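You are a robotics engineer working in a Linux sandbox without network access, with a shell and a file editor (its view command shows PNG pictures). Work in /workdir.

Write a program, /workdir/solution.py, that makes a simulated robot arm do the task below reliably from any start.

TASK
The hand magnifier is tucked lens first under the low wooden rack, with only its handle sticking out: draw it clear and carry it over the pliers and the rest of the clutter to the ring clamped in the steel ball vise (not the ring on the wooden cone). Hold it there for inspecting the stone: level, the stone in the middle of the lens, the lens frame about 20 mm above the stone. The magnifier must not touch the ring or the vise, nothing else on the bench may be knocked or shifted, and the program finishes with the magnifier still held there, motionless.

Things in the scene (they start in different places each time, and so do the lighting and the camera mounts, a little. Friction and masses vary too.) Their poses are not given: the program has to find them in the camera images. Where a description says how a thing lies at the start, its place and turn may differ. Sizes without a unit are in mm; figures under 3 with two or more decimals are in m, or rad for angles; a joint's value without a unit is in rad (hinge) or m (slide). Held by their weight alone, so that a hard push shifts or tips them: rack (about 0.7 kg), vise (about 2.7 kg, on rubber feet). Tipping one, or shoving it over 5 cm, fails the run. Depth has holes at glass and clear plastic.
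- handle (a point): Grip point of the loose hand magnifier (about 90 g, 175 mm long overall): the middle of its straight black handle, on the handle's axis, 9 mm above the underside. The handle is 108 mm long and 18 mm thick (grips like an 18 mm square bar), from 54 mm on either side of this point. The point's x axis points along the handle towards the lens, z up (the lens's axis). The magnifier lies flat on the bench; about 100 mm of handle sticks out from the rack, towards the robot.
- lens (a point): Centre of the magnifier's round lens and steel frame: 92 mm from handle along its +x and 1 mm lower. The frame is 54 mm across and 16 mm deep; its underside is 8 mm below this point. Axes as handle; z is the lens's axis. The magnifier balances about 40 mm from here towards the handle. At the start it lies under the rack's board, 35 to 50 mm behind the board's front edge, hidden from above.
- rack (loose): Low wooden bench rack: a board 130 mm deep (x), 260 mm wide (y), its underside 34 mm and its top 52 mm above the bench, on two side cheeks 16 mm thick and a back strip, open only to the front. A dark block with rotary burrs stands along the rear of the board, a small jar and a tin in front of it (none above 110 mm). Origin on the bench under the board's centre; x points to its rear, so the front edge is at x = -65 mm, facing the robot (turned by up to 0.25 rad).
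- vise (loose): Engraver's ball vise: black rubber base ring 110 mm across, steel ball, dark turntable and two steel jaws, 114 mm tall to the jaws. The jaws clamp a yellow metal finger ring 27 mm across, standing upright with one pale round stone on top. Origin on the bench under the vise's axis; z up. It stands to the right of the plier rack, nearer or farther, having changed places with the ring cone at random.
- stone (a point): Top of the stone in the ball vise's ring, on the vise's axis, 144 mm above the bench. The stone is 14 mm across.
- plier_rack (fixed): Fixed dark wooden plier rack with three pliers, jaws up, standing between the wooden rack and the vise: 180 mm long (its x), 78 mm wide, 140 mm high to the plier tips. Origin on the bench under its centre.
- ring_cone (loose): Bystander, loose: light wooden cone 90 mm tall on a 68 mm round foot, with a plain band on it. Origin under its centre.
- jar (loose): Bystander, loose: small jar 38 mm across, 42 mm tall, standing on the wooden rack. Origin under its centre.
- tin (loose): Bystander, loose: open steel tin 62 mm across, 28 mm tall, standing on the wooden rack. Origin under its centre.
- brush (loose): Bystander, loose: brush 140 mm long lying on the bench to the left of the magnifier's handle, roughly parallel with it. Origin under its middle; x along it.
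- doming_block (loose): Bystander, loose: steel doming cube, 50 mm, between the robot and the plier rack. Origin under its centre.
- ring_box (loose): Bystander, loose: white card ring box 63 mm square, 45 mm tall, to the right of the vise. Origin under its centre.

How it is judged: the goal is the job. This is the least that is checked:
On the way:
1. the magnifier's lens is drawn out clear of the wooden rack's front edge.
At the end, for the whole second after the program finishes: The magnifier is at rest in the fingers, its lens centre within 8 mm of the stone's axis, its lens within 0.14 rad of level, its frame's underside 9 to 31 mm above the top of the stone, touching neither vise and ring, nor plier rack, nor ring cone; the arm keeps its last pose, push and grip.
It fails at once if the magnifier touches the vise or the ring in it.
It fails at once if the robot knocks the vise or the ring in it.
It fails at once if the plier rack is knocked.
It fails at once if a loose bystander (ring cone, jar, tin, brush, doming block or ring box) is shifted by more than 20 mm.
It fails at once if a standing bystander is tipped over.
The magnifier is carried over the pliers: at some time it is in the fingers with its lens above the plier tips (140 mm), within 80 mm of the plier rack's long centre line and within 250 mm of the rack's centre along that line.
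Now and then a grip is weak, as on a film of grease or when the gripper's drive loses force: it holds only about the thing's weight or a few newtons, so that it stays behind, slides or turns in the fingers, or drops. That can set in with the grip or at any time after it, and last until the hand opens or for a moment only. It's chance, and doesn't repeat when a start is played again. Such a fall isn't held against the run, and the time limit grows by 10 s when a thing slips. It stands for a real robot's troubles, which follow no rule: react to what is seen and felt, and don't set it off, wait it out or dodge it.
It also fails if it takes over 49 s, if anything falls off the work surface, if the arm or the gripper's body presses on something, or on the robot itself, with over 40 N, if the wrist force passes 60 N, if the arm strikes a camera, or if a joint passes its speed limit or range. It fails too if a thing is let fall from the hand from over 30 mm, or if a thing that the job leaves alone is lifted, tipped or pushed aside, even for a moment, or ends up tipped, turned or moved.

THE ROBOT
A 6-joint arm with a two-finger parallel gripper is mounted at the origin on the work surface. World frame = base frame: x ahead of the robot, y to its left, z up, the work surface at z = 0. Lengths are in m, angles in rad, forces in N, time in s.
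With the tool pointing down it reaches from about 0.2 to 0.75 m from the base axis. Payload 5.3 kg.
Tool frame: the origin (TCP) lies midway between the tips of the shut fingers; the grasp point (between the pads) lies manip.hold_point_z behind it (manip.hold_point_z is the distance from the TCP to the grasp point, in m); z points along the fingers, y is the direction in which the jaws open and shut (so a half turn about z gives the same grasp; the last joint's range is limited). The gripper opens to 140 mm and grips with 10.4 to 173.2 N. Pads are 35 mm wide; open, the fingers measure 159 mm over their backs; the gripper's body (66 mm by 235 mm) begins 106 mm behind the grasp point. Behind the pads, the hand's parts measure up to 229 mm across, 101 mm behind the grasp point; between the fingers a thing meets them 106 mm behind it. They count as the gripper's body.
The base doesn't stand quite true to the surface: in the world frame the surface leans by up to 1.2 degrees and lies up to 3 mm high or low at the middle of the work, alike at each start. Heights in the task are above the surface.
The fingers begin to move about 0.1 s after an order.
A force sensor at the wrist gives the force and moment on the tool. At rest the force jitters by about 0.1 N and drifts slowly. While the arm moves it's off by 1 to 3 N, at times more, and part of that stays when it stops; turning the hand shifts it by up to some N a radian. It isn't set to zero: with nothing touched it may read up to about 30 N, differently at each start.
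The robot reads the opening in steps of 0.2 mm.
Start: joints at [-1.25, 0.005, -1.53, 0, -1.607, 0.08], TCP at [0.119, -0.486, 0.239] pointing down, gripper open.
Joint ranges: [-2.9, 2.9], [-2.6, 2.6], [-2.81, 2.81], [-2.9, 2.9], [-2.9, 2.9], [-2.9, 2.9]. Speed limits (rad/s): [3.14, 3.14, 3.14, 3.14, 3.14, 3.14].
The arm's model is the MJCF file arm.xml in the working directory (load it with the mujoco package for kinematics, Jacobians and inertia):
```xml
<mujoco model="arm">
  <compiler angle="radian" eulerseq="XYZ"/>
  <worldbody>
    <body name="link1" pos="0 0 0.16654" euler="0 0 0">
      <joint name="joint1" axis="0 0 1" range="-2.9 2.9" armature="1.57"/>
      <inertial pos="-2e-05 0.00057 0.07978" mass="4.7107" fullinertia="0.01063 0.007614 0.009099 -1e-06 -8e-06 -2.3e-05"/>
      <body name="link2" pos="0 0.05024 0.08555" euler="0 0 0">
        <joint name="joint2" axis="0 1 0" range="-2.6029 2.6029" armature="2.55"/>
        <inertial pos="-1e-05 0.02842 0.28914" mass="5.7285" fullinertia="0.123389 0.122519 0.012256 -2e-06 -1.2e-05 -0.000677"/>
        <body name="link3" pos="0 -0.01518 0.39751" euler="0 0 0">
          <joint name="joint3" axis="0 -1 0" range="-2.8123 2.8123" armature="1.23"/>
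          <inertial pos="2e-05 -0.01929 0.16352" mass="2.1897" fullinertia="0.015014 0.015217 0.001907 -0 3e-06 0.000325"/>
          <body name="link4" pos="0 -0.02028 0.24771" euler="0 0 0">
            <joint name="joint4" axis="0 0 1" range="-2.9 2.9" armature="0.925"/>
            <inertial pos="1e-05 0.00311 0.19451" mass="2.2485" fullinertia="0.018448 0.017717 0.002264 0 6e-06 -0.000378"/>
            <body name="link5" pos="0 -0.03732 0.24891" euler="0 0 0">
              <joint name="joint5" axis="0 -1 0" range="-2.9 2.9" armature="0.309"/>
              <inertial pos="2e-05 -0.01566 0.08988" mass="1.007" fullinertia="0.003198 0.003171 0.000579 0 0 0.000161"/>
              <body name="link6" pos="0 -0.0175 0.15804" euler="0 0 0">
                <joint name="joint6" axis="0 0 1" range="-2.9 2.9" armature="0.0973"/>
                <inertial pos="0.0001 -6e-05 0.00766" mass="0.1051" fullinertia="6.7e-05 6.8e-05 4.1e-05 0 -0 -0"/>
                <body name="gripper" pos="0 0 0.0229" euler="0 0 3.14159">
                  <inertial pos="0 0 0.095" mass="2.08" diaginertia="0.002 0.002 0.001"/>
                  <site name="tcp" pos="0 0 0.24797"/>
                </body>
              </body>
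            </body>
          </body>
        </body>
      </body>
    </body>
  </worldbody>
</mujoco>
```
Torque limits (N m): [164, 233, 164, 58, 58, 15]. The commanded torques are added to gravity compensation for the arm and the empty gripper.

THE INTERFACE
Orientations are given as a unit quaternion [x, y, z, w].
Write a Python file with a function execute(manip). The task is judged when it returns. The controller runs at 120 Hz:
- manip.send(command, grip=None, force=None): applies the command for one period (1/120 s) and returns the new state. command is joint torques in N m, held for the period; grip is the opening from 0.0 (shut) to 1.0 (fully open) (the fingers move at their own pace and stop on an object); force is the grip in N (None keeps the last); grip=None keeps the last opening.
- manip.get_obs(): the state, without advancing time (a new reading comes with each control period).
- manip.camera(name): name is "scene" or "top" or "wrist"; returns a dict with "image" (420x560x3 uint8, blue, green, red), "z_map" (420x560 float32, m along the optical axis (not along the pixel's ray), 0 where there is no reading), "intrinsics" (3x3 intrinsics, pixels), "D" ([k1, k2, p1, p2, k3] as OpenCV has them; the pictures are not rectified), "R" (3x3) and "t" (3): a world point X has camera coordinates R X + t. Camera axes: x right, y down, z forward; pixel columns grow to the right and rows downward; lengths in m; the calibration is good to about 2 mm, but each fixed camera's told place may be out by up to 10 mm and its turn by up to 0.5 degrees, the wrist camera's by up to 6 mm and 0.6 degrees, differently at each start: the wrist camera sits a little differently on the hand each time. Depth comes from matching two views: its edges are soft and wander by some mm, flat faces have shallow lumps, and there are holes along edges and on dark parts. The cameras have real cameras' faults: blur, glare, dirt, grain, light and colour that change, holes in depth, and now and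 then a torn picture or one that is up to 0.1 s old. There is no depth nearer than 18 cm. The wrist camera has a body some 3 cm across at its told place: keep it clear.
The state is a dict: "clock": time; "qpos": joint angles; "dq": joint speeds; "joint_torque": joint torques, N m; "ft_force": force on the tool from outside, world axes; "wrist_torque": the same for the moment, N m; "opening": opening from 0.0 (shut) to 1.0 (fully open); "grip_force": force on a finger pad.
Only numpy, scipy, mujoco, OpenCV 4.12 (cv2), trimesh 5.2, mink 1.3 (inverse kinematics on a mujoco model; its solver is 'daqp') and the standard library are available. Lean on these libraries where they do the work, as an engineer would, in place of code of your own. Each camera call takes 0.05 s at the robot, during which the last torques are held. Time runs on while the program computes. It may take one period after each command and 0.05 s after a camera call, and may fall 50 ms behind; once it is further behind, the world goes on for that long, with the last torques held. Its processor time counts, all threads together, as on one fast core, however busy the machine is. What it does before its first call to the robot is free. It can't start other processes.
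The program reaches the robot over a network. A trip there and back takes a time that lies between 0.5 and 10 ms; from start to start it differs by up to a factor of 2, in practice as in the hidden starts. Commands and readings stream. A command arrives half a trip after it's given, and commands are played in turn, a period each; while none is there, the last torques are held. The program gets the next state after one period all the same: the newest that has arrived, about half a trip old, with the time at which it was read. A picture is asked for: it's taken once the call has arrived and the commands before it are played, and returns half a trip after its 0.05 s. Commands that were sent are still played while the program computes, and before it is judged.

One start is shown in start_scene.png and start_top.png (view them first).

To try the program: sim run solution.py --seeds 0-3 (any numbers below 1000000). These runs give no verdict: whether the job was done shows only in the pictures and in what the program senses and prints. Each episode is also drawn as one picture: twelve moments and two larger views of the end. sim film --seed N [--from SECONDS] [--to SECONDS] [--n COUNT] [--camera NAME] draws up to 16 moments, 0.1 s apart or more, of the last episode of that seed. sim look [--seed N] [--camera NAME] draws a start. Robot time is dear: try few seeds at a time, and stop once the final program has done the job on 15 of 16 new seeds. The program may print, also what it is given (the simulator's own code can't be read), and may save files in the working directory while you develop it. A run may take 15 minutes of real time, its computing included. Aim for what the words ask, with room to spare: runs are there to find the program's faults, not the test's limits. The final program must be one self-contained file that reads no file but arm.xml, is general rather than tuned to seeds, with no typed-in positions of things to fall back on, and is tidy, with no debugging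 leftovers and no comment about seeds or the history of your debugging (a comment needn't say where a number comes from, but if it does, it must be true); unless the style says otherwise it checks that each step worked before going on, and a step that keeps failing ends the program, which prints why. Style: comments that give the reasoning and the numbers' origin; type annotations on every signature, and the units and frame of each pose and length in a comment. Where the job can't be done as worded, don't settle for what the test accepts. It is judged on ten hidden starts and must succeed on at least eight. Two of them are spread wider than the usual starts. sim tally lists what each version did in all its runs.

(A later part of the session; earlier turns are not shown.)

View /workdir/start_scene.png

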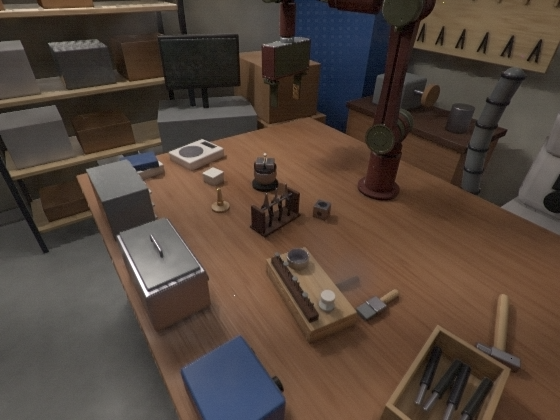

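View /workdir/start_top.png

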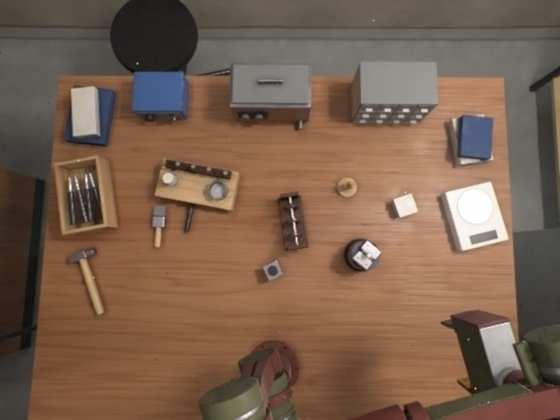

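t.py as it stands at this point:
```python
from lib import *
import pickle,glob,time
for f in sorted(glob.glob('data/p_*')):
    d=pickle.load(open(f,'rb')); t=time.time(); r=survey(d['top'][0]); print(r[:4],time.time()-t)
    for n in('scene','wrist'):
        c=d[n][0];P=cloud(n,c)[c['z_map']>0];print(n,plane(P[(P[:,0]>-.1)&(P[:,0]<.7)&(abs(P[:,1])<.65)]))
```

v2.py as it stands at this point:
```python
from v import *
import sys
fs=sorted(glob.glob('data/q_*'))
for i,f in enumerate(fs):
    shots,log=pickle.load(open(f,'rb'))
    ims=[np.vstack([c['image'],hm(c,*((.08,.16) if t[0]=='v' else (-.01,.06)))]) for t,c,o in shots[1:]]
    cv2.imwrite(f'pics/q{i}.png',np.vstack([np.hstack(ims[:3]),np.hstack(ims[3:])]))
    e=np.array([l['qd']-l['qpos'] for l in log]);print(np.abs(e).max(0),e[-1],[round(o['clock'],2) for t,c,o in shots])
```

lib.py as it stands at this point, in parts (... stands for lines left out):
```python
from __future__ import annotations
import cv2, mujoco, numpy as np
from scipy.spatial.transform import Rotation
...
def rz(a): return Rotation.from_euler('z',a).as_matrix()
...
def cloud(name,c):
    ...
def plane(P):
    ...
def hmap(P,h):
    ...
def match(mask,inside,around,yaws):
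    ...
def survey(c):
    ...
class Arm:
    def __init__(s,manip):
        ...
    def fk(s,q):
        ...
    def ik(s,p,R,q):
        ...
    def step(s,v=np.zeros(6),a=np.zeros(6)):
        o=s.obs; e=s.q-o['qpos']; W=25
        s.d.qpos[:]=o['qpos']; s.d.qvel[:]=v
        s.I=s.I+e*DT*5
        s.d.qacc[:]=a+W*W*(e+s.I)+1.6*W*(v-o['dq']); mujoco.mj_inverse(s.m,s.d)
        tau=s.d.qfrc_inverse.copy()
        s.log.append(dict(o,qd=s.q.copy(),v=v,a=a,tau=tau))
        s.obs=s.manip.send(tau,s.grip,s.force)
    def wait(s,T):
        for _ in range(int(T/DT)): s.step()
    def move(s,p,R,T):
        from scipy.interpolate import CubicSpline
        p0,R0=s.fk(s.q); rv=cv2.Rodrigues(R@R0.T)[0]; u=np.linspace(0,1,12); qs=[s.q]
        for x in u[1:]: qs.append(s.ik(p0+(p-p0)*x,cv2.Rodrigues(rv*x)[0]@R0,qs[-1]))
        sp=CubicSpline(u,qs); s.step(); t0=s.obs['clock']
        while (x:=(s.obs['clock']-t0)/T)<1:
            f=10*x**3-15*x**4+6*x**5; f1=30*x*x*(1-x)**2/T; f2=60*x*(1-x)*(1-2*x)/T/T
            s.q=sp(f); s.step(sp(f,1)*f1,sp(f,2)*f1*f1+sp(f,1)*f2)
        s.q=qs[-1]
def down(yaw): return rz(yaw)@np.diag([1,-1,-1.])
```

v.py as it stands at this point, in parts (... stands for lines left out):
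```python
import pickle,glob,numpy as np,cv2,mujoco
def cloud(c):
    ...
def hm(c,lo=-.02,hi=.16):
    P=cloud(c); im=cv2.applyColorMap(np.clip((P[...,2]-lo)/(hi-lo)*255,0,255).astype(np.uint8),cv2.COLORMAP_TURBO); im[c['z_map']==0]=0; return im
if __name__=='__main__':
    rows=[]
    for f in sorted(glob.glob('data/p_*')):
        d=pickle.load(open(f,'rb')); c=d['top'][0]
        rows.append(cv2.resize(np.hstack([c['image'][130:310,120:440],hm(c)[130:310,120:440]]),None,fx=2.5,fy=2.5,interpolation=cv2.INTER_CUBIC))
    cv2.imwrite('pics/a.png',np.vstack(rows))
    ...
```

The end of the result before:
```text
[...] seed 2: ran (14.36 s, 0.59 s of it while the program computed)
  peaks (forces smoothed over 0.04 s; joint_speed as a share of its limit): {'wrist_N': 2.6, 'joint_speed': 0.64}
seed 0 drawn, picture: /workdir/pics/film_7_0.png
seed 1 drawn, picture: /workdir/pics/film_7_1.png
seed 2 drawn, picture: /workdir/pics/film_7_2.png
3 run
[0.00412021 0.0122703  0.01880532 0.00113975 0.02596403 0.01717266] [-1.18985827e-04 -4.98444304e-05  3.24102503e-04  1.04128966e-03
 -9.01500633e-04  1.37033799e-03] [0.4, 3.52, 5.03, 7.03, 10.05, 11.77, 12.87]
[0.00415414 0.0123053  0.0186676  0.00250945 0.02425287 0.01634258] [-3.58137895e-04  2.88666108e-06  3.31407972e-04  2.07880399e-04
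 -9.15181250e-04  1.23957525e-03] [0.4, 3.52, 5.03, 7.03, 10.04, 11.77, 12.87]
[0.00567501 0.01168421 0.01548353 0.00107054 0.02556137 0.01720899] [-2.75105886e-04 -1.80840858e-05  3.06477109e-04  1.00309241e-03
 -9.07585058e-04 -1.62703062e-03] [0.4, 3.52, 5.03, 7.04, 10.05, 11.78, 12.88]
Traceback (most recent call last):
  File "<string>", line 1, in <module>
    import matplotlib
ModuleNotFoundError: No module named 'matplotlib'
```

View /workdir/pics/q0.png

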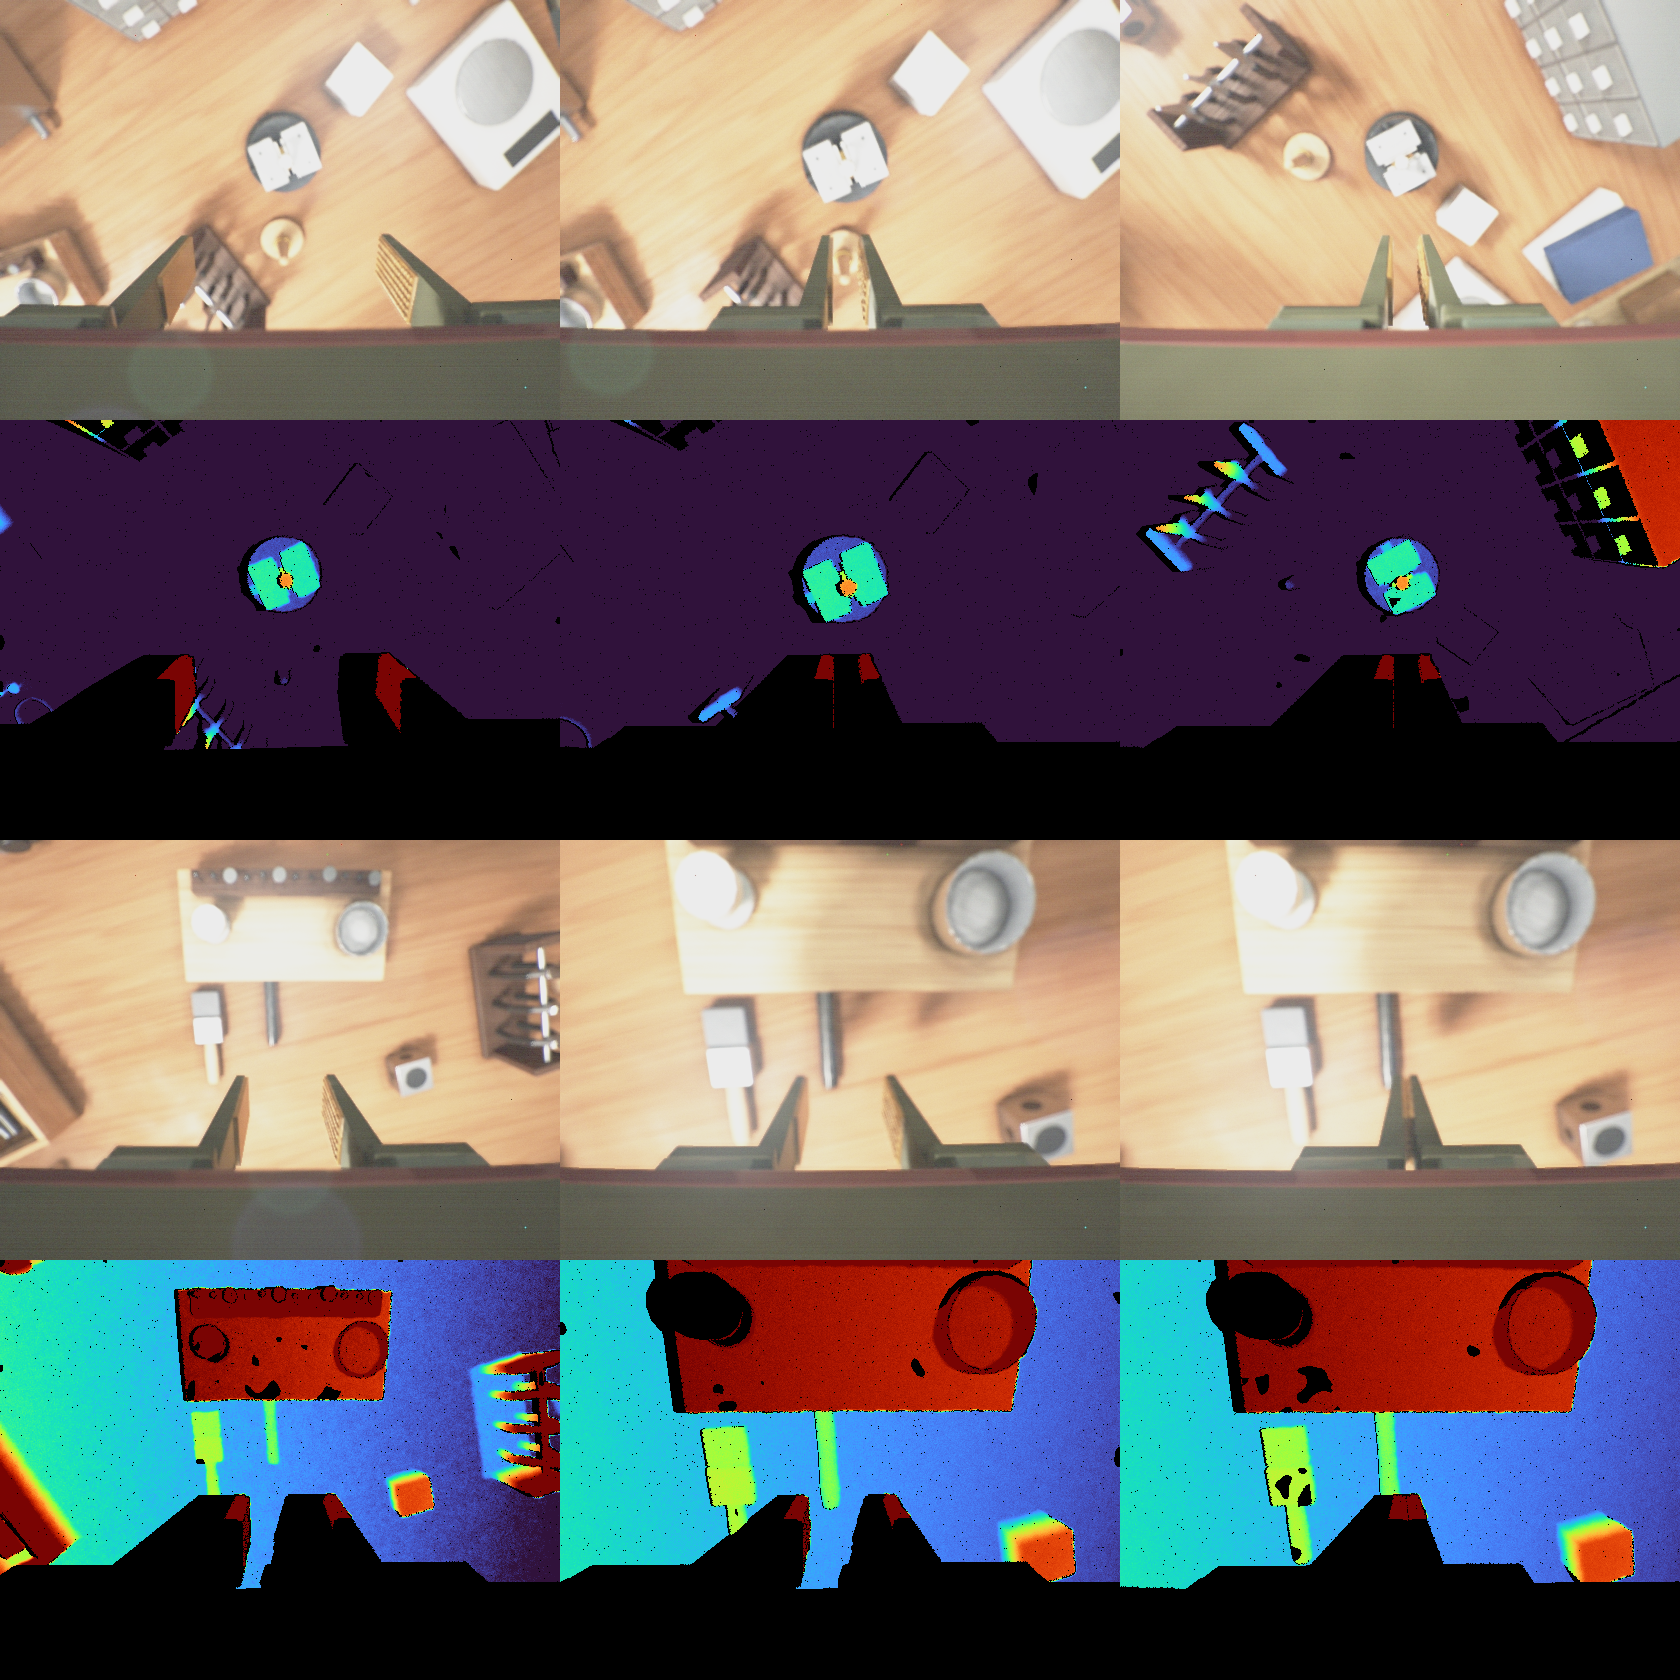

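```bash
cd /workdir; cat > t.py <<'E'
from lib import *
import pickle,glob
from scipy.ndimage import gaussian_filter1d as G
np.set_printoptions(precision=4,suppress=True,linewidth=160)
class M:
    def get_obs(s): return {'qpos':np.zeros(6)}
A=Arm(M())
for f in sorted(glob.glob('data/q_*')):
    shots,log=pickle.load(open(f,'rb'))
    L={k:np.array([l[k] for l in log]) for k in log[0]}
    t=L['clock']; print('dts',np.unique(np.round(np.diff(t),3),return_counts=True))
    v=G(L['dq'],3,axis=0); a=np.gradient(v,axis=0)*120; T=[]
    for q,vv,aa in zip(L['qpos'],v,a):
        A.d.qpos[:]=q;A.d.qvel[:]=vv;A.d.qacc[:]=aa;mujoco.mj_inverse(A.m,A.d);T.append(A.d.qfrc_inverse.copy())
    T=np.array(T);tau=G(L['tau'],3,axis=0)
    for j in range(6):
        k=abs(v[:,j])>.02
        if k.sum()>20:
            X=np.c_[np.sign(v[k,j]),v[k,j],T[k,j],np.ones(k.sum())];c=np.linalg.lstsq(X,tau[k,j],rcond=None)[0];print(j,c,np.std(X@c-tau[k,j]))
    for tag,c,o in shots[1:]:
        P=cloud('wrist',c)[c['z_map']>0]; pl=plane(P); h=P[:,2]-P[:,:2]@pl[:2]-pl[2]
        p,R=A.fk(o['qpos']); Q=(P-p)@R; fg=Q[(abs(Q[:,0])<.03)&(abs(Q[:,2])<.04)&(abs(Q[:,1])<.09)]
        fg2=fg[(fg[:,2]>-.03)&(fg[:,2]<-.005)]
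        s=''
        if tag[0]=='v':
            k=(h>.135)&(h<.155)&(np.hypot(Q[:,0]-.06,Q[:,1])<.03); s=(P[k].mean(0),k.sum(),np.percentile(h[k],90))
        print(tag,pl,'fing x',np.percentile(fg2[:,0],[50,90]),'y',np.percentile(fg2[:,1],[2,98]).mean().round(4),'z',np.percentile(fg[:,2],99).round(4),s,o['ft_force'],o['wrist_torque'])
for i in range(40,400,8): print(round(t[i],2),L['qd'][i]-L['qpos'][i],L['tau'][i])
E
python t.py
```

View /workdir/pics/q1.png

```text
dts (array([0.008, 0.058, 0.067, 0.508]), array([1444,    6,    1,    1]))
0 [8.0681 3.9812 0.9947 0.0595] 0.06990141540641322
1 [18.3501  7.025   1.015  -0.017 ] 0.9918806385769172
2 [10.7805  3.2428  0.9813  0.0167] 0.10429596222586357
4 [ 4.1399  1.489   1.0197 -0.0015] 0.0370415444739974
5 [0.7518 0.4848 1.0395 0.0003] 0.004939824288384545
vise_hi [ 0.0097  0.028  -0.0021] fing x [0.0027 0.0128] y 0.0002 z 0.0029 (array([ 0.5943, -0.3594,  0.1371]), np.int64(135), np.float64(0.1456135040498974)) [  3.3984   8.8745 -15.6869] [ 0.2218 -0.0185  0.0381]
vise_lo [ 0.0097  0.028  -0.0019] fing x [0.0126 0.0132] y 0.0009 z 0.0118 (array([ 0.5939, -0.3602,  0.1374]), np.int64(194), np.float64(0.14547783089137262)) [  3.2034   8.8255 -15.3723] [ 0.2111 -0.0124  0.0411]
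vise_turn [-0.0013  0.0215  0.0023] fing x [0.0124 0.013 ] y 0.0013 z 0.0088 (array([ 0.5942, -0.3655,  0.1369]), np.int64(128), np.float64(0.14513830900390132)) [  2.8004   6.6162 -15.506 ] [ 0.1279 -0.1908 -0.0605]
h_hi [ 0.007   0.0282 -0.0052] fing x [0.0122 0.0131] y 0.0018 z 0.0288  [  2.8357   8.3524 -15.3898] [ 0.1739 -0.0282  0.0192]
h_lo [ 0.0067  0.0283 -0.0044] fing x [0.0122 0.013 ] y 0.0011 z 0.0239  [  2.7608   8.4488 -15.5159] [ 0.1805 -0.0233  0.0199]
shut [ 0.0067  0.0283 -0.0044] fing x [0.0126 0.0132] y 0.0013 z 0.0064  [  2.9763   8.5205 -15.3755] [ 0.183  -0.0285  0.0066]
dts (array([0.008, 0.058, 0.067, 0.508]), array([1444,    6,    1,    1]))
0 [8.0423 4.0493 0.9954 0.0445] 0.0685992244278814
1 [17.8808  7.1743  1.1107  0.0412] 1.129453076628388
2 [10.7828  3.252   0.9817  0.019 ] 0.10862268597196507
4 [4.1381 1.4926 1.0151 0.002 ] 0.023170364658425622
5 [0.7527 0.4842 1.0395 0.0003] 0.005483777657400922
vise_hi [ 0.0045  0.0159 -0.0048] fing x [0.0023 0.012 ] y 0.0001 z 0.0065 (array([ 0.5306, -0.4153,  0.134 ]), np.int64(122), np.float64(0.14530557088489293)) [ -0.174   -3.0841 -13.3481] [ 0.1827 -0.1378  0.0322]
vise_lo [ 0.0044  0.016  -0.0047] fing x [0.0115 0.0121] y 0.0007 z 0.0197 (array([ 0.5311, -0.4155,  0.1346]), np.int64(182), np.float64(0.145240462006727)) [ -0.0663  -3.002  -12.9923] [ 0.1894 -0.1348  0.0257]
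vise_turn [ 0.0105  0.0156 -0.0082] fing x [0.0117 0.0123] y 0.0004 z 0.0065 (array([ 0.5328, -0.4225,  0.1338]), np.int64(123), np.float64(0.1450756439374168)) [ -0.9114  -2.5899 -13.4177] [ 0.2001  0.1173 -0.0491]
h_hi [ 0.006   0.0149 -0.0037] fing x [0.0112 0.0122] y 0.0012 z 0.0158  [ -0.5973  -2.8756 -13.1035] [ 0.22  -0.072  0.009]
h_lo [ 0.0061  0.0148 -0.0035] fing x [0.0109 0.0122] y 0.0007 z 0.021  [ -0.6615  -2.4462 -12.9964] [ 0.2717 -0.0404  0.0104]
shut [ 0.0061  0.0148 -0.0035] fing x [0.0115 0.0122] y 0.0007 z 0.0062  [ -0.4082  -2.6047 -12.9551] [ 0.2214 -0.0651  0.0056]
dts (array([0.008, 0.058, 0.067, 0.525]), array([1443,    6,    1,    1]))
0 [8.0324 4.0422 1.004  0.0619] 0.05261100605870128
1 [17.5796  3.9817  0.9591  0.1888] 0.678664443211072
2 [10.7983  3.1413  0.9855  0.0083] 0.11144301217771478
4 [4.141  1.4866 1.026  0.0004] 0.053137568971678005
5 [ 0.755   0.4825  1.0395 -0.0003] 0.005695957941188883
vise_hi [ 0.0048  0.0227 -0.0011] fing x [0.0037 0.0136] y -0.0051 z 0.0117 (array([ 0.5303, -0.1566,  0.1409]), np.int64(134), np.float64(0.1449659797355275)) [ 1.8368 -7.2315 -4.1776] [ 0.0105  0.0442 -0.0775]
vise_lo [ 0.005   0.0226 -0.0012] fing x [0.0137 0.0145] y -0.0048 z 0.0076 (array([ 0.53  , -0.1568,  0.141 ]), np.int64(188), np.float64(0.1447863096146092)) [ 1.8054 -7.2384 -4.3533] [ 0.0209  0.0475 -0.089 ]
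vise_turn [ 0.0038  0.0166 -0.0012] fing x [0.0137 0.0144] y -0.0045 z -0.0027 (array([ 0.5262, -0.1644,  0.141 ]), np.int64(134), np.float64(0.14465858892077063)) [ 0.8234 -6.0616 -4.4122] [-0.0498  0.0272 -0.0713]
h_hi [ 0.0033  0.0209 -0.0016] fing x [0.0132 0.0142] y -0.0048 z 0.0167  [ 1.6256 -6.5512 -4.0985] [-0.0083  0.0521 -0.1159]
h_lo [ 0.0036  0.0211 -0.0018] fing x [0.0131 0.0141] y -0.0046 z 0.0233  [ 1.7705 -6.7718 -4.2931] [-0.0069  0.0719 -0.1081]
shut [ 0.0036  0.0211 -0.0018] fing x [0.0138 0.0144] y -0.0045 z 0.0249  [ 1.7295 -6.7901 -4.1881] [-0.0089  0.0492 -0.1118]
0.33 [ 0.     -0.0001  0.     -0.     -0.      0.    ] [-0.0015 -0.189   0.1369 -0.049  -0.0043  0.0046]
0.4 [-0.0001  0.     -0.     -0.0001 -0.      0.    ] [-0.0847  0.1585  0.0662 -0.0986  0.0141  0.0041]
1.03 [ 0.0001 -0.0001  0.      0.      0.0001 -0.    ] [ 0.1165 -0.1922  0.1432 -0.02    0.033   0.0027]
1.1 [-0.  0.  0. -0.  0. -0.] [-0.0152  0.037   0.1268 -0.0773  0.0262  0.0013]
1.17 [ 0.0001 -0.0001 -0.     -0.0001  0.     -0.    ] [ 1.7005 -1.9109 -0.355   0.1087 -0.0701 -0.0074]
1.23 [ 0.0013 -0.001  -0.0009  0.      0.     -0.0002] [ 9.1169 -9.3149 -2.9289  0.9557 -0.474  -0.0513]
1.3 [ 0.0033 -0.0038 -0.0038  0.0001 -0.     -0.0009] [ 12.9607 -22.917   -9.2327   1.4011  -1.4717  -0.1477]
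1.37 [ 0.0032 -0.0058 -0.0074 -0.     -0.0001 -0.0023] [ 12.6743 -23.5681 -14.2366   1.4821  -1.9289  -0.3048]
1.43 [ 0.0023 -0.0048 -0.007   0.     -0.0001 -0.0044] [ 12.7776 -21.8301 -13.089    1.5193  -1.835   -0.541 ]
1.5 [ 0.0016 -0.0032 -0.0049  0.0001 -0.0004 -0.007 ] [ 13.2884 -21.4719 -12.52     1.5481  -1.9528  -0.8446]
1.57 [ 0.0012 -0.002  -0.003  -0.     -0.0009 -0.0085] [ 13.9486 -21.4403 -12.1563   1.5962  -2.2214  -0.8665]
1.63 [ 0.001  -0.0012 -0.0017  0.     -0.0018 -0.0063] [ 14.4955 -20.8185 -12.118    1.6799  -2.7032  -0.7827]
1.7 [ 0.001  -0.0006 -0.0008  0.     -0.003  -0.0039] [ 14.9    -20.0465 -11.8223   1.741   -3.3906  -0.7433]
1.77 [ 0.001  -0.0002 -0.0002  0.0001 -0.0047 -0.002 ] [ 15.1795 -18.3877 -11.8649   1.8011  -4.352   -0.7197]
1.83 [ 0.0009  0.0001  0.0003  0.     -0.0067 -0.0008] [ 14.9161 -17.4506 -11.0387   1.7406  -5.0939  -0.6605]
1.9 [ 0.0009  0.0002  0.0004  0.0001 -0.0051  0.0017] [ 14.7092 -15.7568 -10.7423   1.802   -4.2481  -0.3857]
1.97 [ 0.0009  0.0003  0.0004  0.     -0.003   0.006 ] [ 14.287  -14.1035 -10.434    1.7505  -4.1302   0.0601]
2.03 [ 0.0008  0.0003  0.0005  0.     -0.0016  0.012 ] [ 13.4359 -12.9563  -9.7335   1.6333  -4.0582   0.68  ]
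2.1 [ 0.0008  0.0005  0.0005  0.     -0.001   0.0171] [ 12.623  -11.4911  -9.5914   1.603   -4.0652   0.9865]
2.17 [ 0.0007  0.0007  0.0008 -0.     -0.0008  0.0152] [11.6226 -7.2982 -7.8479  1.4859 -3.914   0.8652]
2.23 [ 0.0005  0.0049  0.0047  0.     -0.0003  0.0104] [10.275  18.5115  1.1566  1.4766 -2.0074  0.7741]
2.3 [ 0.0006  0.0107  0.0123 -0.0001  0.0009  0.0062] [ 9.3172 25.7298 15.9935  1.0088 -0.1212  0.7291]
2.37 [ 0.0004  0.0106  0.0142 -0.0001  0.0024  0.0032] [ 8.606  21.8729 14.862   0.8936  0.3645  0.7132]
2.43 [-0.      0.0076  0.0107 -0.0001  0.0042  0.0013] [ 7.6727 19.133  12.2673  0.7809  0.9675  0.699 ]
2.5 [-0.0004  0.0047  0.0066 -0.0001  0.0059 -0.0001] [ 6.9234 17.7613 11.3188  0.6896  1.7937  0.5912]
2.57 [-0.0006  0.0027  0.0037 -0.0002  0.0074 -0.003 ] [ 6.6607 17.1727 10.9789  0.6066  2.8177  0.3237]
2.63 [-0.0009  0.0013  0.0018 -0.0002  0.0086 -0.0067] [ 5.9283 16.5172 10.6321  0.4814  3.8283 -0.0298]
2.7 [-0.0009  0.0006  0.0008 -0.0002  0.0094 -0.0107] [ 5.9047 15.8457 10.5989  0.4115  4.854  -0.4495]
2.77 [-0.001   0.0001  0.0002 -0.0002  0.0078 -0.0146] [ 5.5645 15.1773 10.2307  0.3113  3.9736 -0.9179]
2.83 [-0.0009 -0.     -0.     -0.0002  0.0043 -0.0147] [ 5.538  15.0236  9.9667  0.2893  3.7763 -0.8509]
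2.9 [-0.0008 -0.0001 -0.0001 -0.0002  0.0022 -0.0106] [ 5.8115 14.8779 10.0429  0.2245  3.8474 -0.7626]
2.97 [-0.0007 -0.0002 -0.0002 -0.0002  0.0011 -0.0065] [ 6.0896 15.1146  9.9718  0.2243  3.8882 -0.7286]
3.03 [-0.0006 -0.0002 -0.0002 -0.0002  0.0005 -0.0036] [ 6.8257 15.9265 10.3453  0.3014  4.0144 -0.7303]
3.1 [-0.0005 -0.0002 -0.0002 -0.0002  0.0003 -0.0018] [ 7.5296 16.8218 10.5544  0.3598  4.0789 -0.7428]
3.17 [-0.0005 -0.0002 -0.0002 -0.0002  0.0002 -0.0008] [ 7.5849 16.8377 10.7284  0.3323  4.1263 -0.747 ]
3.23 [-0.0005 -0.0003 -0.0002 -0.0002  0.0001 -0.0004] [ 7.2467 16.4197 10.7318  0.2054  4.1088 -0.7483]
3.3 [-0.0005 -0.0002 -0.0002 -0.0002  0.0001 -0.0001] [ 6.9547 16.4125 10.5921  0.1587  4.1117 -0.7507]
3.37 [-0.0005 -0.0002 -0.0002 -0.0001  0.0001 -0.    ] [ 6.7389 16.4065 10.5013  0.0964  4.1186 -0.7482]
3.43 [-0.0005 -0.0003 -0.0002 -0.0002  0.0002  0.    ] [ 6.3821 15.924  10.5877 -0.0166  4.1367 -0.7472]
3.5 [-0.0005 -0.0003 -0.0002 -0.0001  0.0001  0.    ] [ 6.1803 15.6713 10.4926 -0.0479  4.111  -0.7493]
3.62 [-0.0005 -0.0002 -0.0002 -0.0001  0.0001  0.    ] [ 5.8933 15.5148 10.5402 -0.1325  4.1213 -0.7481]
3.68 [-0.0005 -0.0003 -0.0004 -0.0002  0.0003 -0.    ] [ 5.4649 15.9096  8.7884 -0.1758  4.2987 -0.7539]
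3.75 [-0.0005 -0.0003 -0.0016 -0.0002  0.0014  0.    ] [ 5.2539 18.0184  3.1902 -0.0607  4.949  -0.7497]
3.82 [-0.0005 -0.0006 -0.0051 -0.0001  0.0032  0.    ] [ 4.9231 19.5584 -7.7789  0.1762  4.4697 -0.746 ]
3.88 [-0.0004 -0.0021 -0.0101 -0.0002  0.0038 -0.    ] [  4.8192  17.4248 -15.9197   0.2683   4.3143  -0.7506]
```

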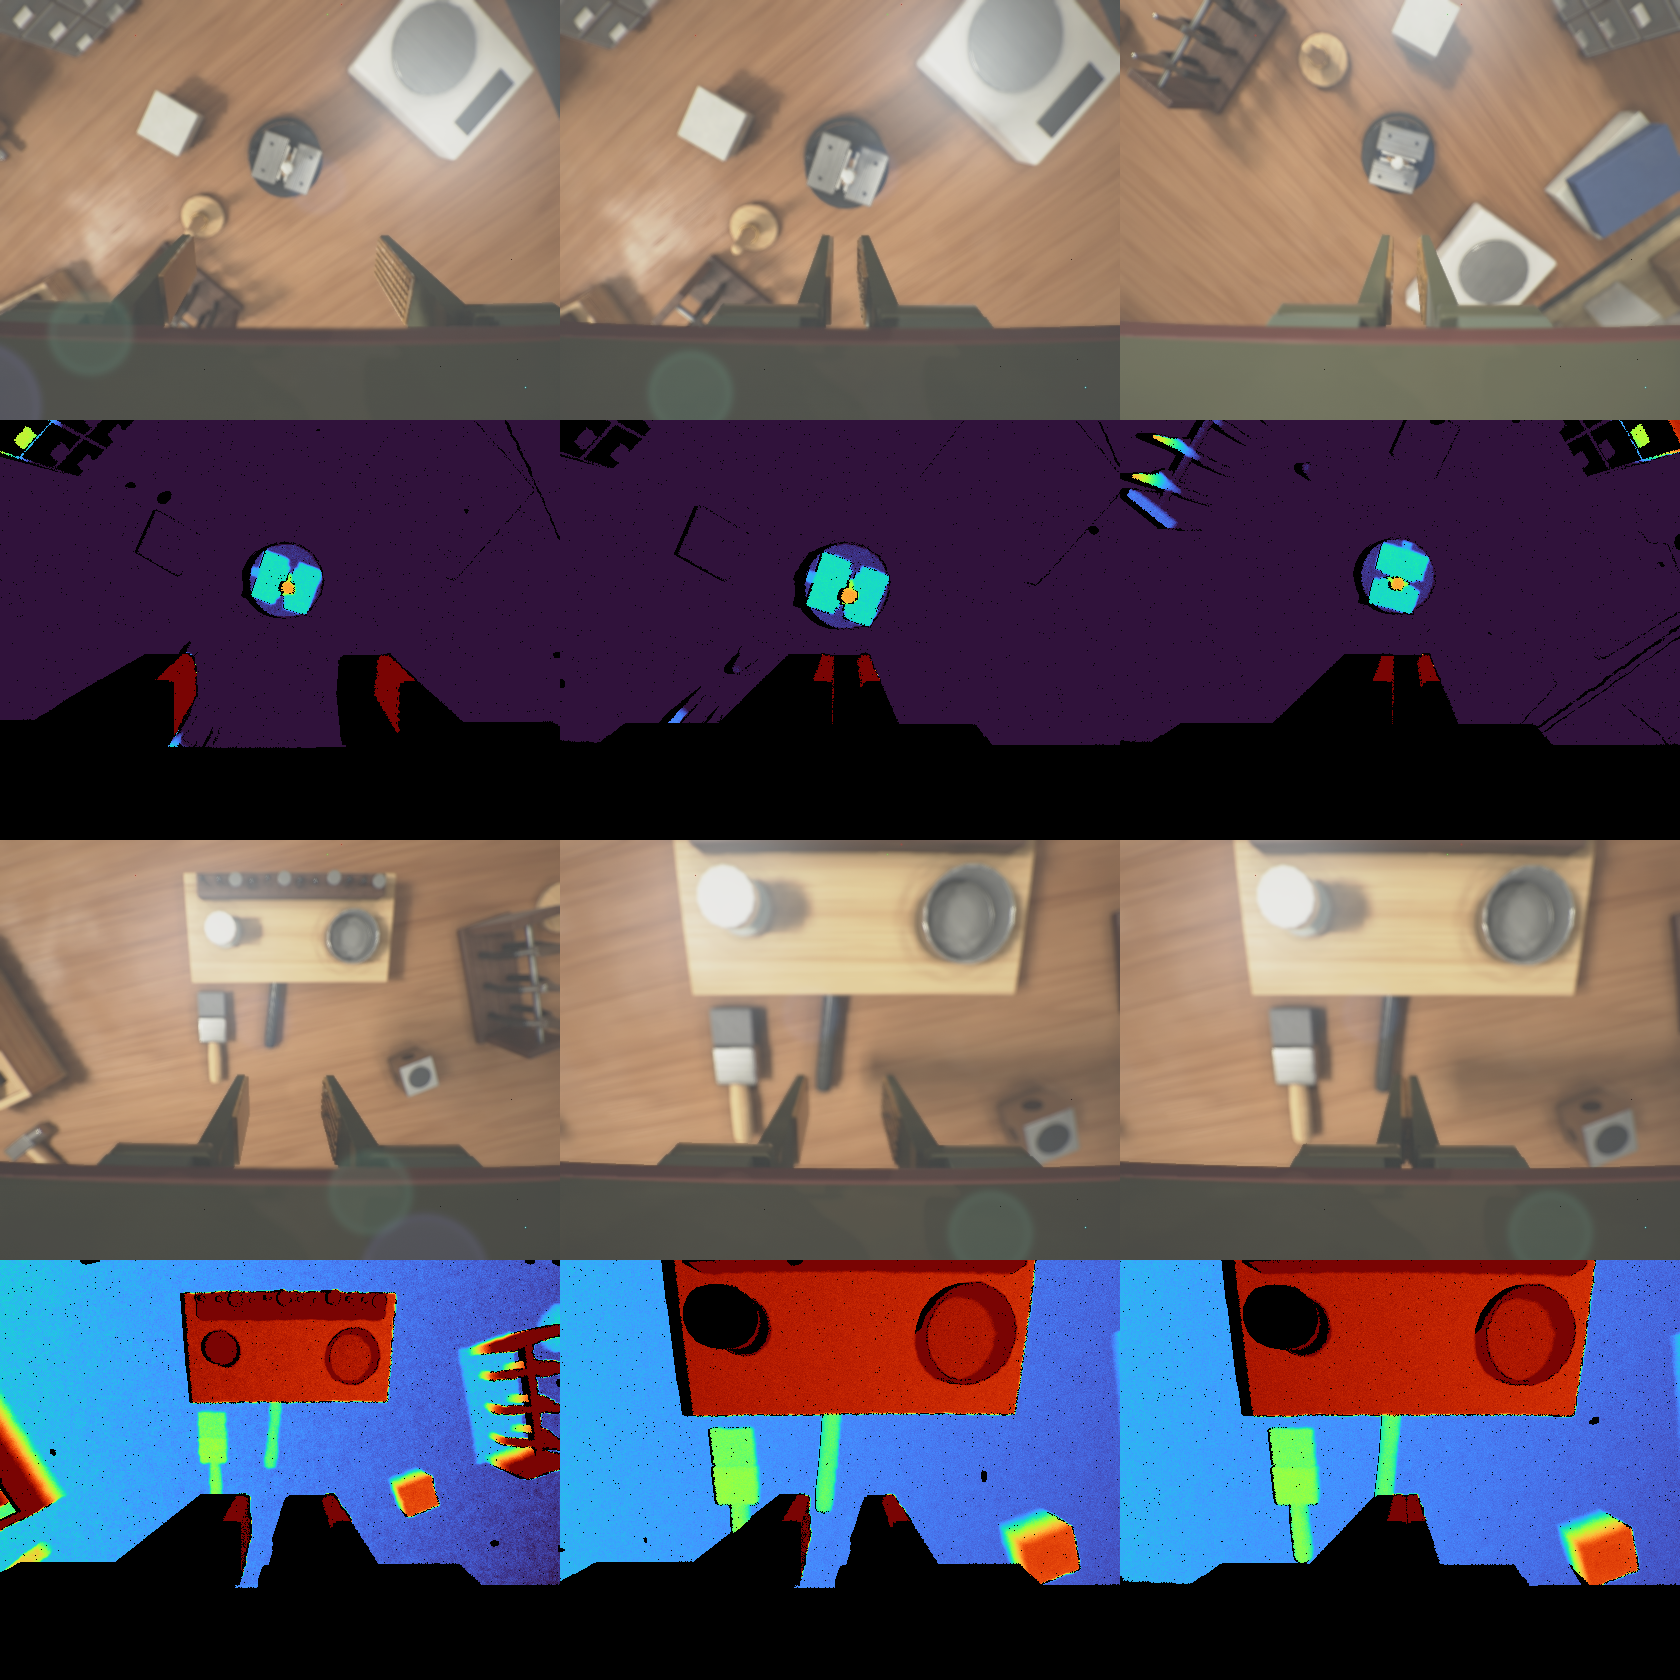

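```bash
cd /workdir; python - <<'E'
s=open('lib.py').read()
s=s.replace("tau=s.d.qfrc_inverse.copy()","tau=s.d.qfrc_inverse+np.array([8,17.5,10.8,4,4.1,.75])*.95*np.tanh((v+a*.015)/.01)+np.array([4,6,3.2,1.5,1.5,.48])*v")
s=s.replace("def move(s,p,R,T):","def move(s,p,R,T,stop=None):").replace("sp(f,1)*f2)\n","sp(f,1)*f2)\n            if stop and stop(): return True\n")
open('lib.py','w').write(s)
E
cat lib.py > probe.py; cat >> probe.py <<'E'
import pickle,time
from scipy.interpolate import CubicSpline
def execute(manip):
    A=Arm(manip); shots=[]
    try: go(manip,A,shots)
    finally: pickle.dump((shots,A.log),open('data/r_%d.pkl'%time.time_ns(),'wb'))
def go(manip,A,shots):
    np.set_printoptions(precision=4,suppress=True)
    off=np.zeros(3)
    def shot(tag,n='wrist'):
        A.wait(.25); c=manip.camera(n); shots.append((tag,c,A.obs)); A.wait(.02); return c
    def pts(c):
        p,R=A.fk(A.obs['qpos']); P=cloud('wrist',c)[c['z_map']>0]+R@off; pl=plane(P); return P,P[:,2]-P[:,:2]@pl[:2]-pl[2],(P-p)@R,pl
    pl,rack,vise,pr,H=survey(shot('top','top'))
    tilt=Rotation.from_rotvec([pl[1],-pl[0],0]).as_matrix()
    A.grip=.13
    v=vise[1]; yaw=np.arctan2(v[1],v[0])
    A.move(np.r_[v,.21]-rz(yaw)[:,0]*.07,tilt@down(yaw),2); P,h,Q,_=pts(shot('vise'))
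    f=Q[(abs(Q[:,0])<.03)&(Q[:,2]>-.03)&(Q[:,2]<-.008)&(abs(Q[:,1])<.04)]
    off[:2]=.0175-np.median(f[:,0]),-np.percentile(f[:,1],[2,98]).mean()
    P,h,Q,_=pts(shots[-1][1]); k=(h>.138)&(h<.155)&(np.hypot(Q[:,0]-.07,Q[:,1])<.03); stone=P[k].mean(0); print(off,stone)
    A.grip=.3
    Rr=rz(rack[2]); h0=np.r_[rack[1],.21]-Rr[:,0]*.18
    A.move(h0,tilt@down(rack[2]),2.2); h0[2]=.12; A.move(h0,tilt@down(rack[2]),.7)
    P,h,Q,pl=pts(shot('h')); L=(P-np.r_[rack[1],0])@Rr
    k=(h>.011)&(h<.024)&(L[:,0]<-.085)&(L[:,0]>-.2)&(L[:,1]<.045)&(L[:,1]>-.06); X=P[k,:2]; X=X[abs(L[k,1]-np.median(L[k,1]))<.018]
    c=X.mean(0); u=np.linalg.svd(X-c,full_matrices=False)[2][0]; u*=np.sign(u[0]); tail=c+u*np.percentile((X-c)@u,.5); hy=np.arctan2(u[1],u[0])
    L=(P-np.r_[tail,0])@rz(hy); edge=np.percentile(L[(h>.04)&(h<.06)&(abs(L[:,1])<.04)&(L[:,0]>0),0],.5); print('edge',edge,hy,rack[2])
    s=edge-.028; g=tail+u*s; z=g@pl[:2]+pl[2]; R=tilt@down(hy)
    A.move(np.r_[g,z+.07],R,.8); A.move(np.r_[g,z+.012],R,.7); shot('pre'); f0=A.obs['ft_force'][2]
    print(A.move(np.r_[g,z-.010],R,2.,lambda:A.obs['ft_force'][2]-f0>4)); zt=A.fk(A.obs['qpos'])[0][2]; print('touch',zt-z,A.obs['clock'])
    p=np.r_[g,zt+.002]; A.move(p,R,.3); A.grip=0.; A.force=60; A.wait(.5); shot('grip')
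    p[2]+=.005; A.move(p,R,.3); p=p-R[:,0]*(.175-edge+.02); A.move(p,R,1.2); shot('drawn')
    p[2]=.26; A.move(p,R,1.3); shot('lift')
    R=tilt@down(yaw); p=stone-R[:,0]*(.146-s); p[2]=.26; A.move(p,R,2.5); shot('over')
    p[2]=stone[2]+.023; A.move(p,R,1.); shot('end')
E
sim run probe.py --seeds 4-7
cat > v2.py <<'E'
from v import *
np.set_printoptions(precision=4,suppress=True,linewidth=160)
rows=[]
for i,f in enumerate(sorted(glob.glob('data/r_*'))):
    shots,log=pickle.load(open(f,'rb'))
    ims=[]
    for t,c,o in shots[3:]:
        z=cv2.applyColorMap(np.clip((c['z_map']-.17)/.07*255,0,255).astype(np.uint8),cv2.COLORMAP_TURBO);z[c['z_map']==0]=0
        ims.append(np.vstack([c['image'][70:280,180:390],z[70:280,180:390]])); print(t,round(o['clock'],2),o['opening']*140,o['grip_force'],o['ft_force'],o['wrist_torque'])
    rows.append(np.hstack(ims))
    e=np.array([l['qd']-l['qpos'] for l in log]);print(np.abs(e).max(0),e[-1])
cv2.imwrite('pics/a.png',cv2.resize(np.vstack(rows),None,fx=1.2,fy=1.2))
E
python v2.py
```

View /workdir/pics/a.png

```text
seed 4: ran (18.93 s, 0.49 s of it while the program computed)
  peaks (forces smoothed over 0.04 s; joint_speed as a share of its limit): {'wrist_N': 5.54, 'joint_speed': 0.31}
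  printed:
    [0.0012 0.0008 0.    ] [ 0.5826 -0.3889  0.1303]
    edge 0.09918086557214467 -0.2876520482488891 -0.2400000000000002
    True
    touch 0.0067157438821197225 8.8
seed 5: ran (19.26 s, 0.55 s of it while the program computed)
  peaks (forces smoothed over 0.04 s; joint_speed as a share of its limit): {'wrist_N': 4.58, 'joint_speed': 0.34}
  printed:
    [-0.0028 -0.0009  0.    ] [ 0.417  -0.3499  0.1339]
    edge 0.10448664695687228 -0.21943050627757613 -0.12000000000000033
    True
    touch 0.0023306304273686745 9.2083
seed 6: ran (19.59 s, 0.57 s of it while the program computed)
  peaks (forces smoothed over 0.04 s; joint_speed as a share of its limit): {'wrist_N': 10.95, 'joint_speed': 0.33}
  printed:
    [ 0.0017 -0.0014  0.    ] [ 0.423  -0.1924  0.1432]
    edge 0.09276968603357848 -0.10396373534614749 -0.060000000000000386
    True
    touch -0.00364578837044632 9.55
seed 7: ran (19.47 s, 0.56 s of it while the program computed)
  peaks (forces smoothed over 0.04 s; joint_speed as a share of its limit): {'wrist_N': 3.63, 'joint_speed': 0.37}
  printed:
    [0.0022 0.002  0.    ] [ 0.4083 -0.2374  0.1395]
    edge 0.10211335032640456 -0.05200342790365327 -0.1500000000000003
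    True
    touch -0.0010034221874071665 9.4
seed 4 drawn, picture: /workdir/pics/film_11_4.png
seed 5 drawn, picture: /workdir/pics/film_11_5.png
seed 6 drawn, picture: /workdir/pics/film_11_6.png
seed 7 drawn, picture: /workdir/pics/film_11_7.png
4 run
pre 8.07 41.98503207412687 0.0 [-9.6124 -1.0579 -4.2394] [-0.0441  0.2836 -0.0182]
grip 9.86 17.781895937277262 59.97210502624512 [-9.3497 -1.3387 -4.5085] [-0.0499  0.2863 -0.0196]
drawn 11.69 17.781895937277262 59.97240364551544 [-9.6444 -0.9469 -4.6543] [-0.0369  0.281  -0.0172]
lift 13.32 17.781895937277262 59.97304379940033 [-9.5534 -0.87   -4.1658] [-0.0412  0.2974  0.0011]
over 16.15 17.781895937277262 59.97181177139282 [-10.0913  -0.9903  -4.3937] [-0.0439  0.3023  0.011 ]
end 17.48 17.781895937277262 59.97230529785156 [-9.8429 -1.2208 -4.6947] [-0.0578  0.3179  0.0212]
[0.0031 0.0034 0.005  0.0039 0.0137 0.0087] [ 0.0005  0.0021  0.0007 -0.0004 -0.0001 -0.0004]
pre 8.21 41.98503207412687 0.0 [  1.4167 -11.0235  -2.6205] [-0.7735 -0.0891  0.1114]
grip 10.27 17.781895937277262 59.991055727005005 [  1.8213 -10.96    -3.641 ] [-0.7782 -0.0951  0.0865]
drawn 12.11 17.781895937277262 59.99225556850433 [  1.7135 -11.0644  -3.607 ] [-0.779  -0.0947  0.1129]
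lift 13.73 17.781895937277262 59.99198913574219 [  1.5773 -11.2593  -3.6733] [-0.8005 -0.0902  0.1066]
over 16.56 17.781895937277262 59.99069094657898 [  2.1669 -10.8865  -3.8504] [-0.7651 -0.0774 -0.1194]
end 17.88 17.781895937277262 59.991647601127625 [  1.9501 -11.0294  -3.5363] [-0.7694 -0.0721 -0.1373]
[0.0039 0.0031 0.0049 0.0043 0.0138 0.0084] [-0.0004  0.0012 -0.0001 -0.0005  0.0002 -0.0005]
pre 8.23 41.98503207412687 0.0 [ 1.6452 -8.2801 -0.1348] [-0.2285  0.0106 -0.1008]
grip 10.47 17.781895937277262 59.90998148918152 [ 2.0255 -7.6809 -0.5683] [-0.182  -0.0119 -0.0998]
drawn 12.32 17.781895937277262 59.91139233112335 [ 2.0898 -8.0291 -0.8614] [-0.199   0.005  -0.1099]
lift 13.94 17.781895937277262 59.9096953868866 [ 1.7154 -7.9356 -0.7594] [-0.1971  0.0167 -0.0966]
over 16.77 17.781895937277262 59.91106867790222 [ 2.0879 -7.913  -0.921 ] [-0.1916 -0.0127 -0.1165]
end 18.1 17.781895937277262 59.91107940673828 [ 1.9813 -7.8522 -0.5945] [-0.1982  0.0112 -0.1194]
[0.0036 0.0034 0.0048 0.0036 0.0128 0.0079] [-0.0005  0.001  -0.0003 -0.0007  0.0004 -0.0005]
pre 8.23 41.98503207412687 0.0 [-6.1734 11.3529  0.5932] [ 0.2771  0.2549 -0.4368]
grip 10.61 17.781895937277262 59.94941532611847 [-6.0157 11.6503 -0.1388] [ 0.3005  0.2787 -0.4302]
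drawn 12.44 17.781895937277262 59.94815289974213 [-5.9127 11.4848 -0.1232] [ 0.3012  0.2718 -0.4373]
lift 14.07 17.781895937277262 59.947033524513245 [-5.8034 11.6922 -0.1431] [ 0.3129  0.2677 -0.4329]
over 16.89 17.781895937277262 59.948540925979614 [-5.3239 12.0962 -0.2386] [ 0.3373  0.2412 -0.4532]
end 18.22 17.781895937277262 59.948410391807556 [-5.7293 12.1142 -0.2184] [ 0.3493  0.2754 -0.4639]
[0.0034 0.0033 0.004  0.0037 0.0088 0.0105] [-0.0005  0.0012 -0.0002 -0.0008  0.0003  0.0006]
```

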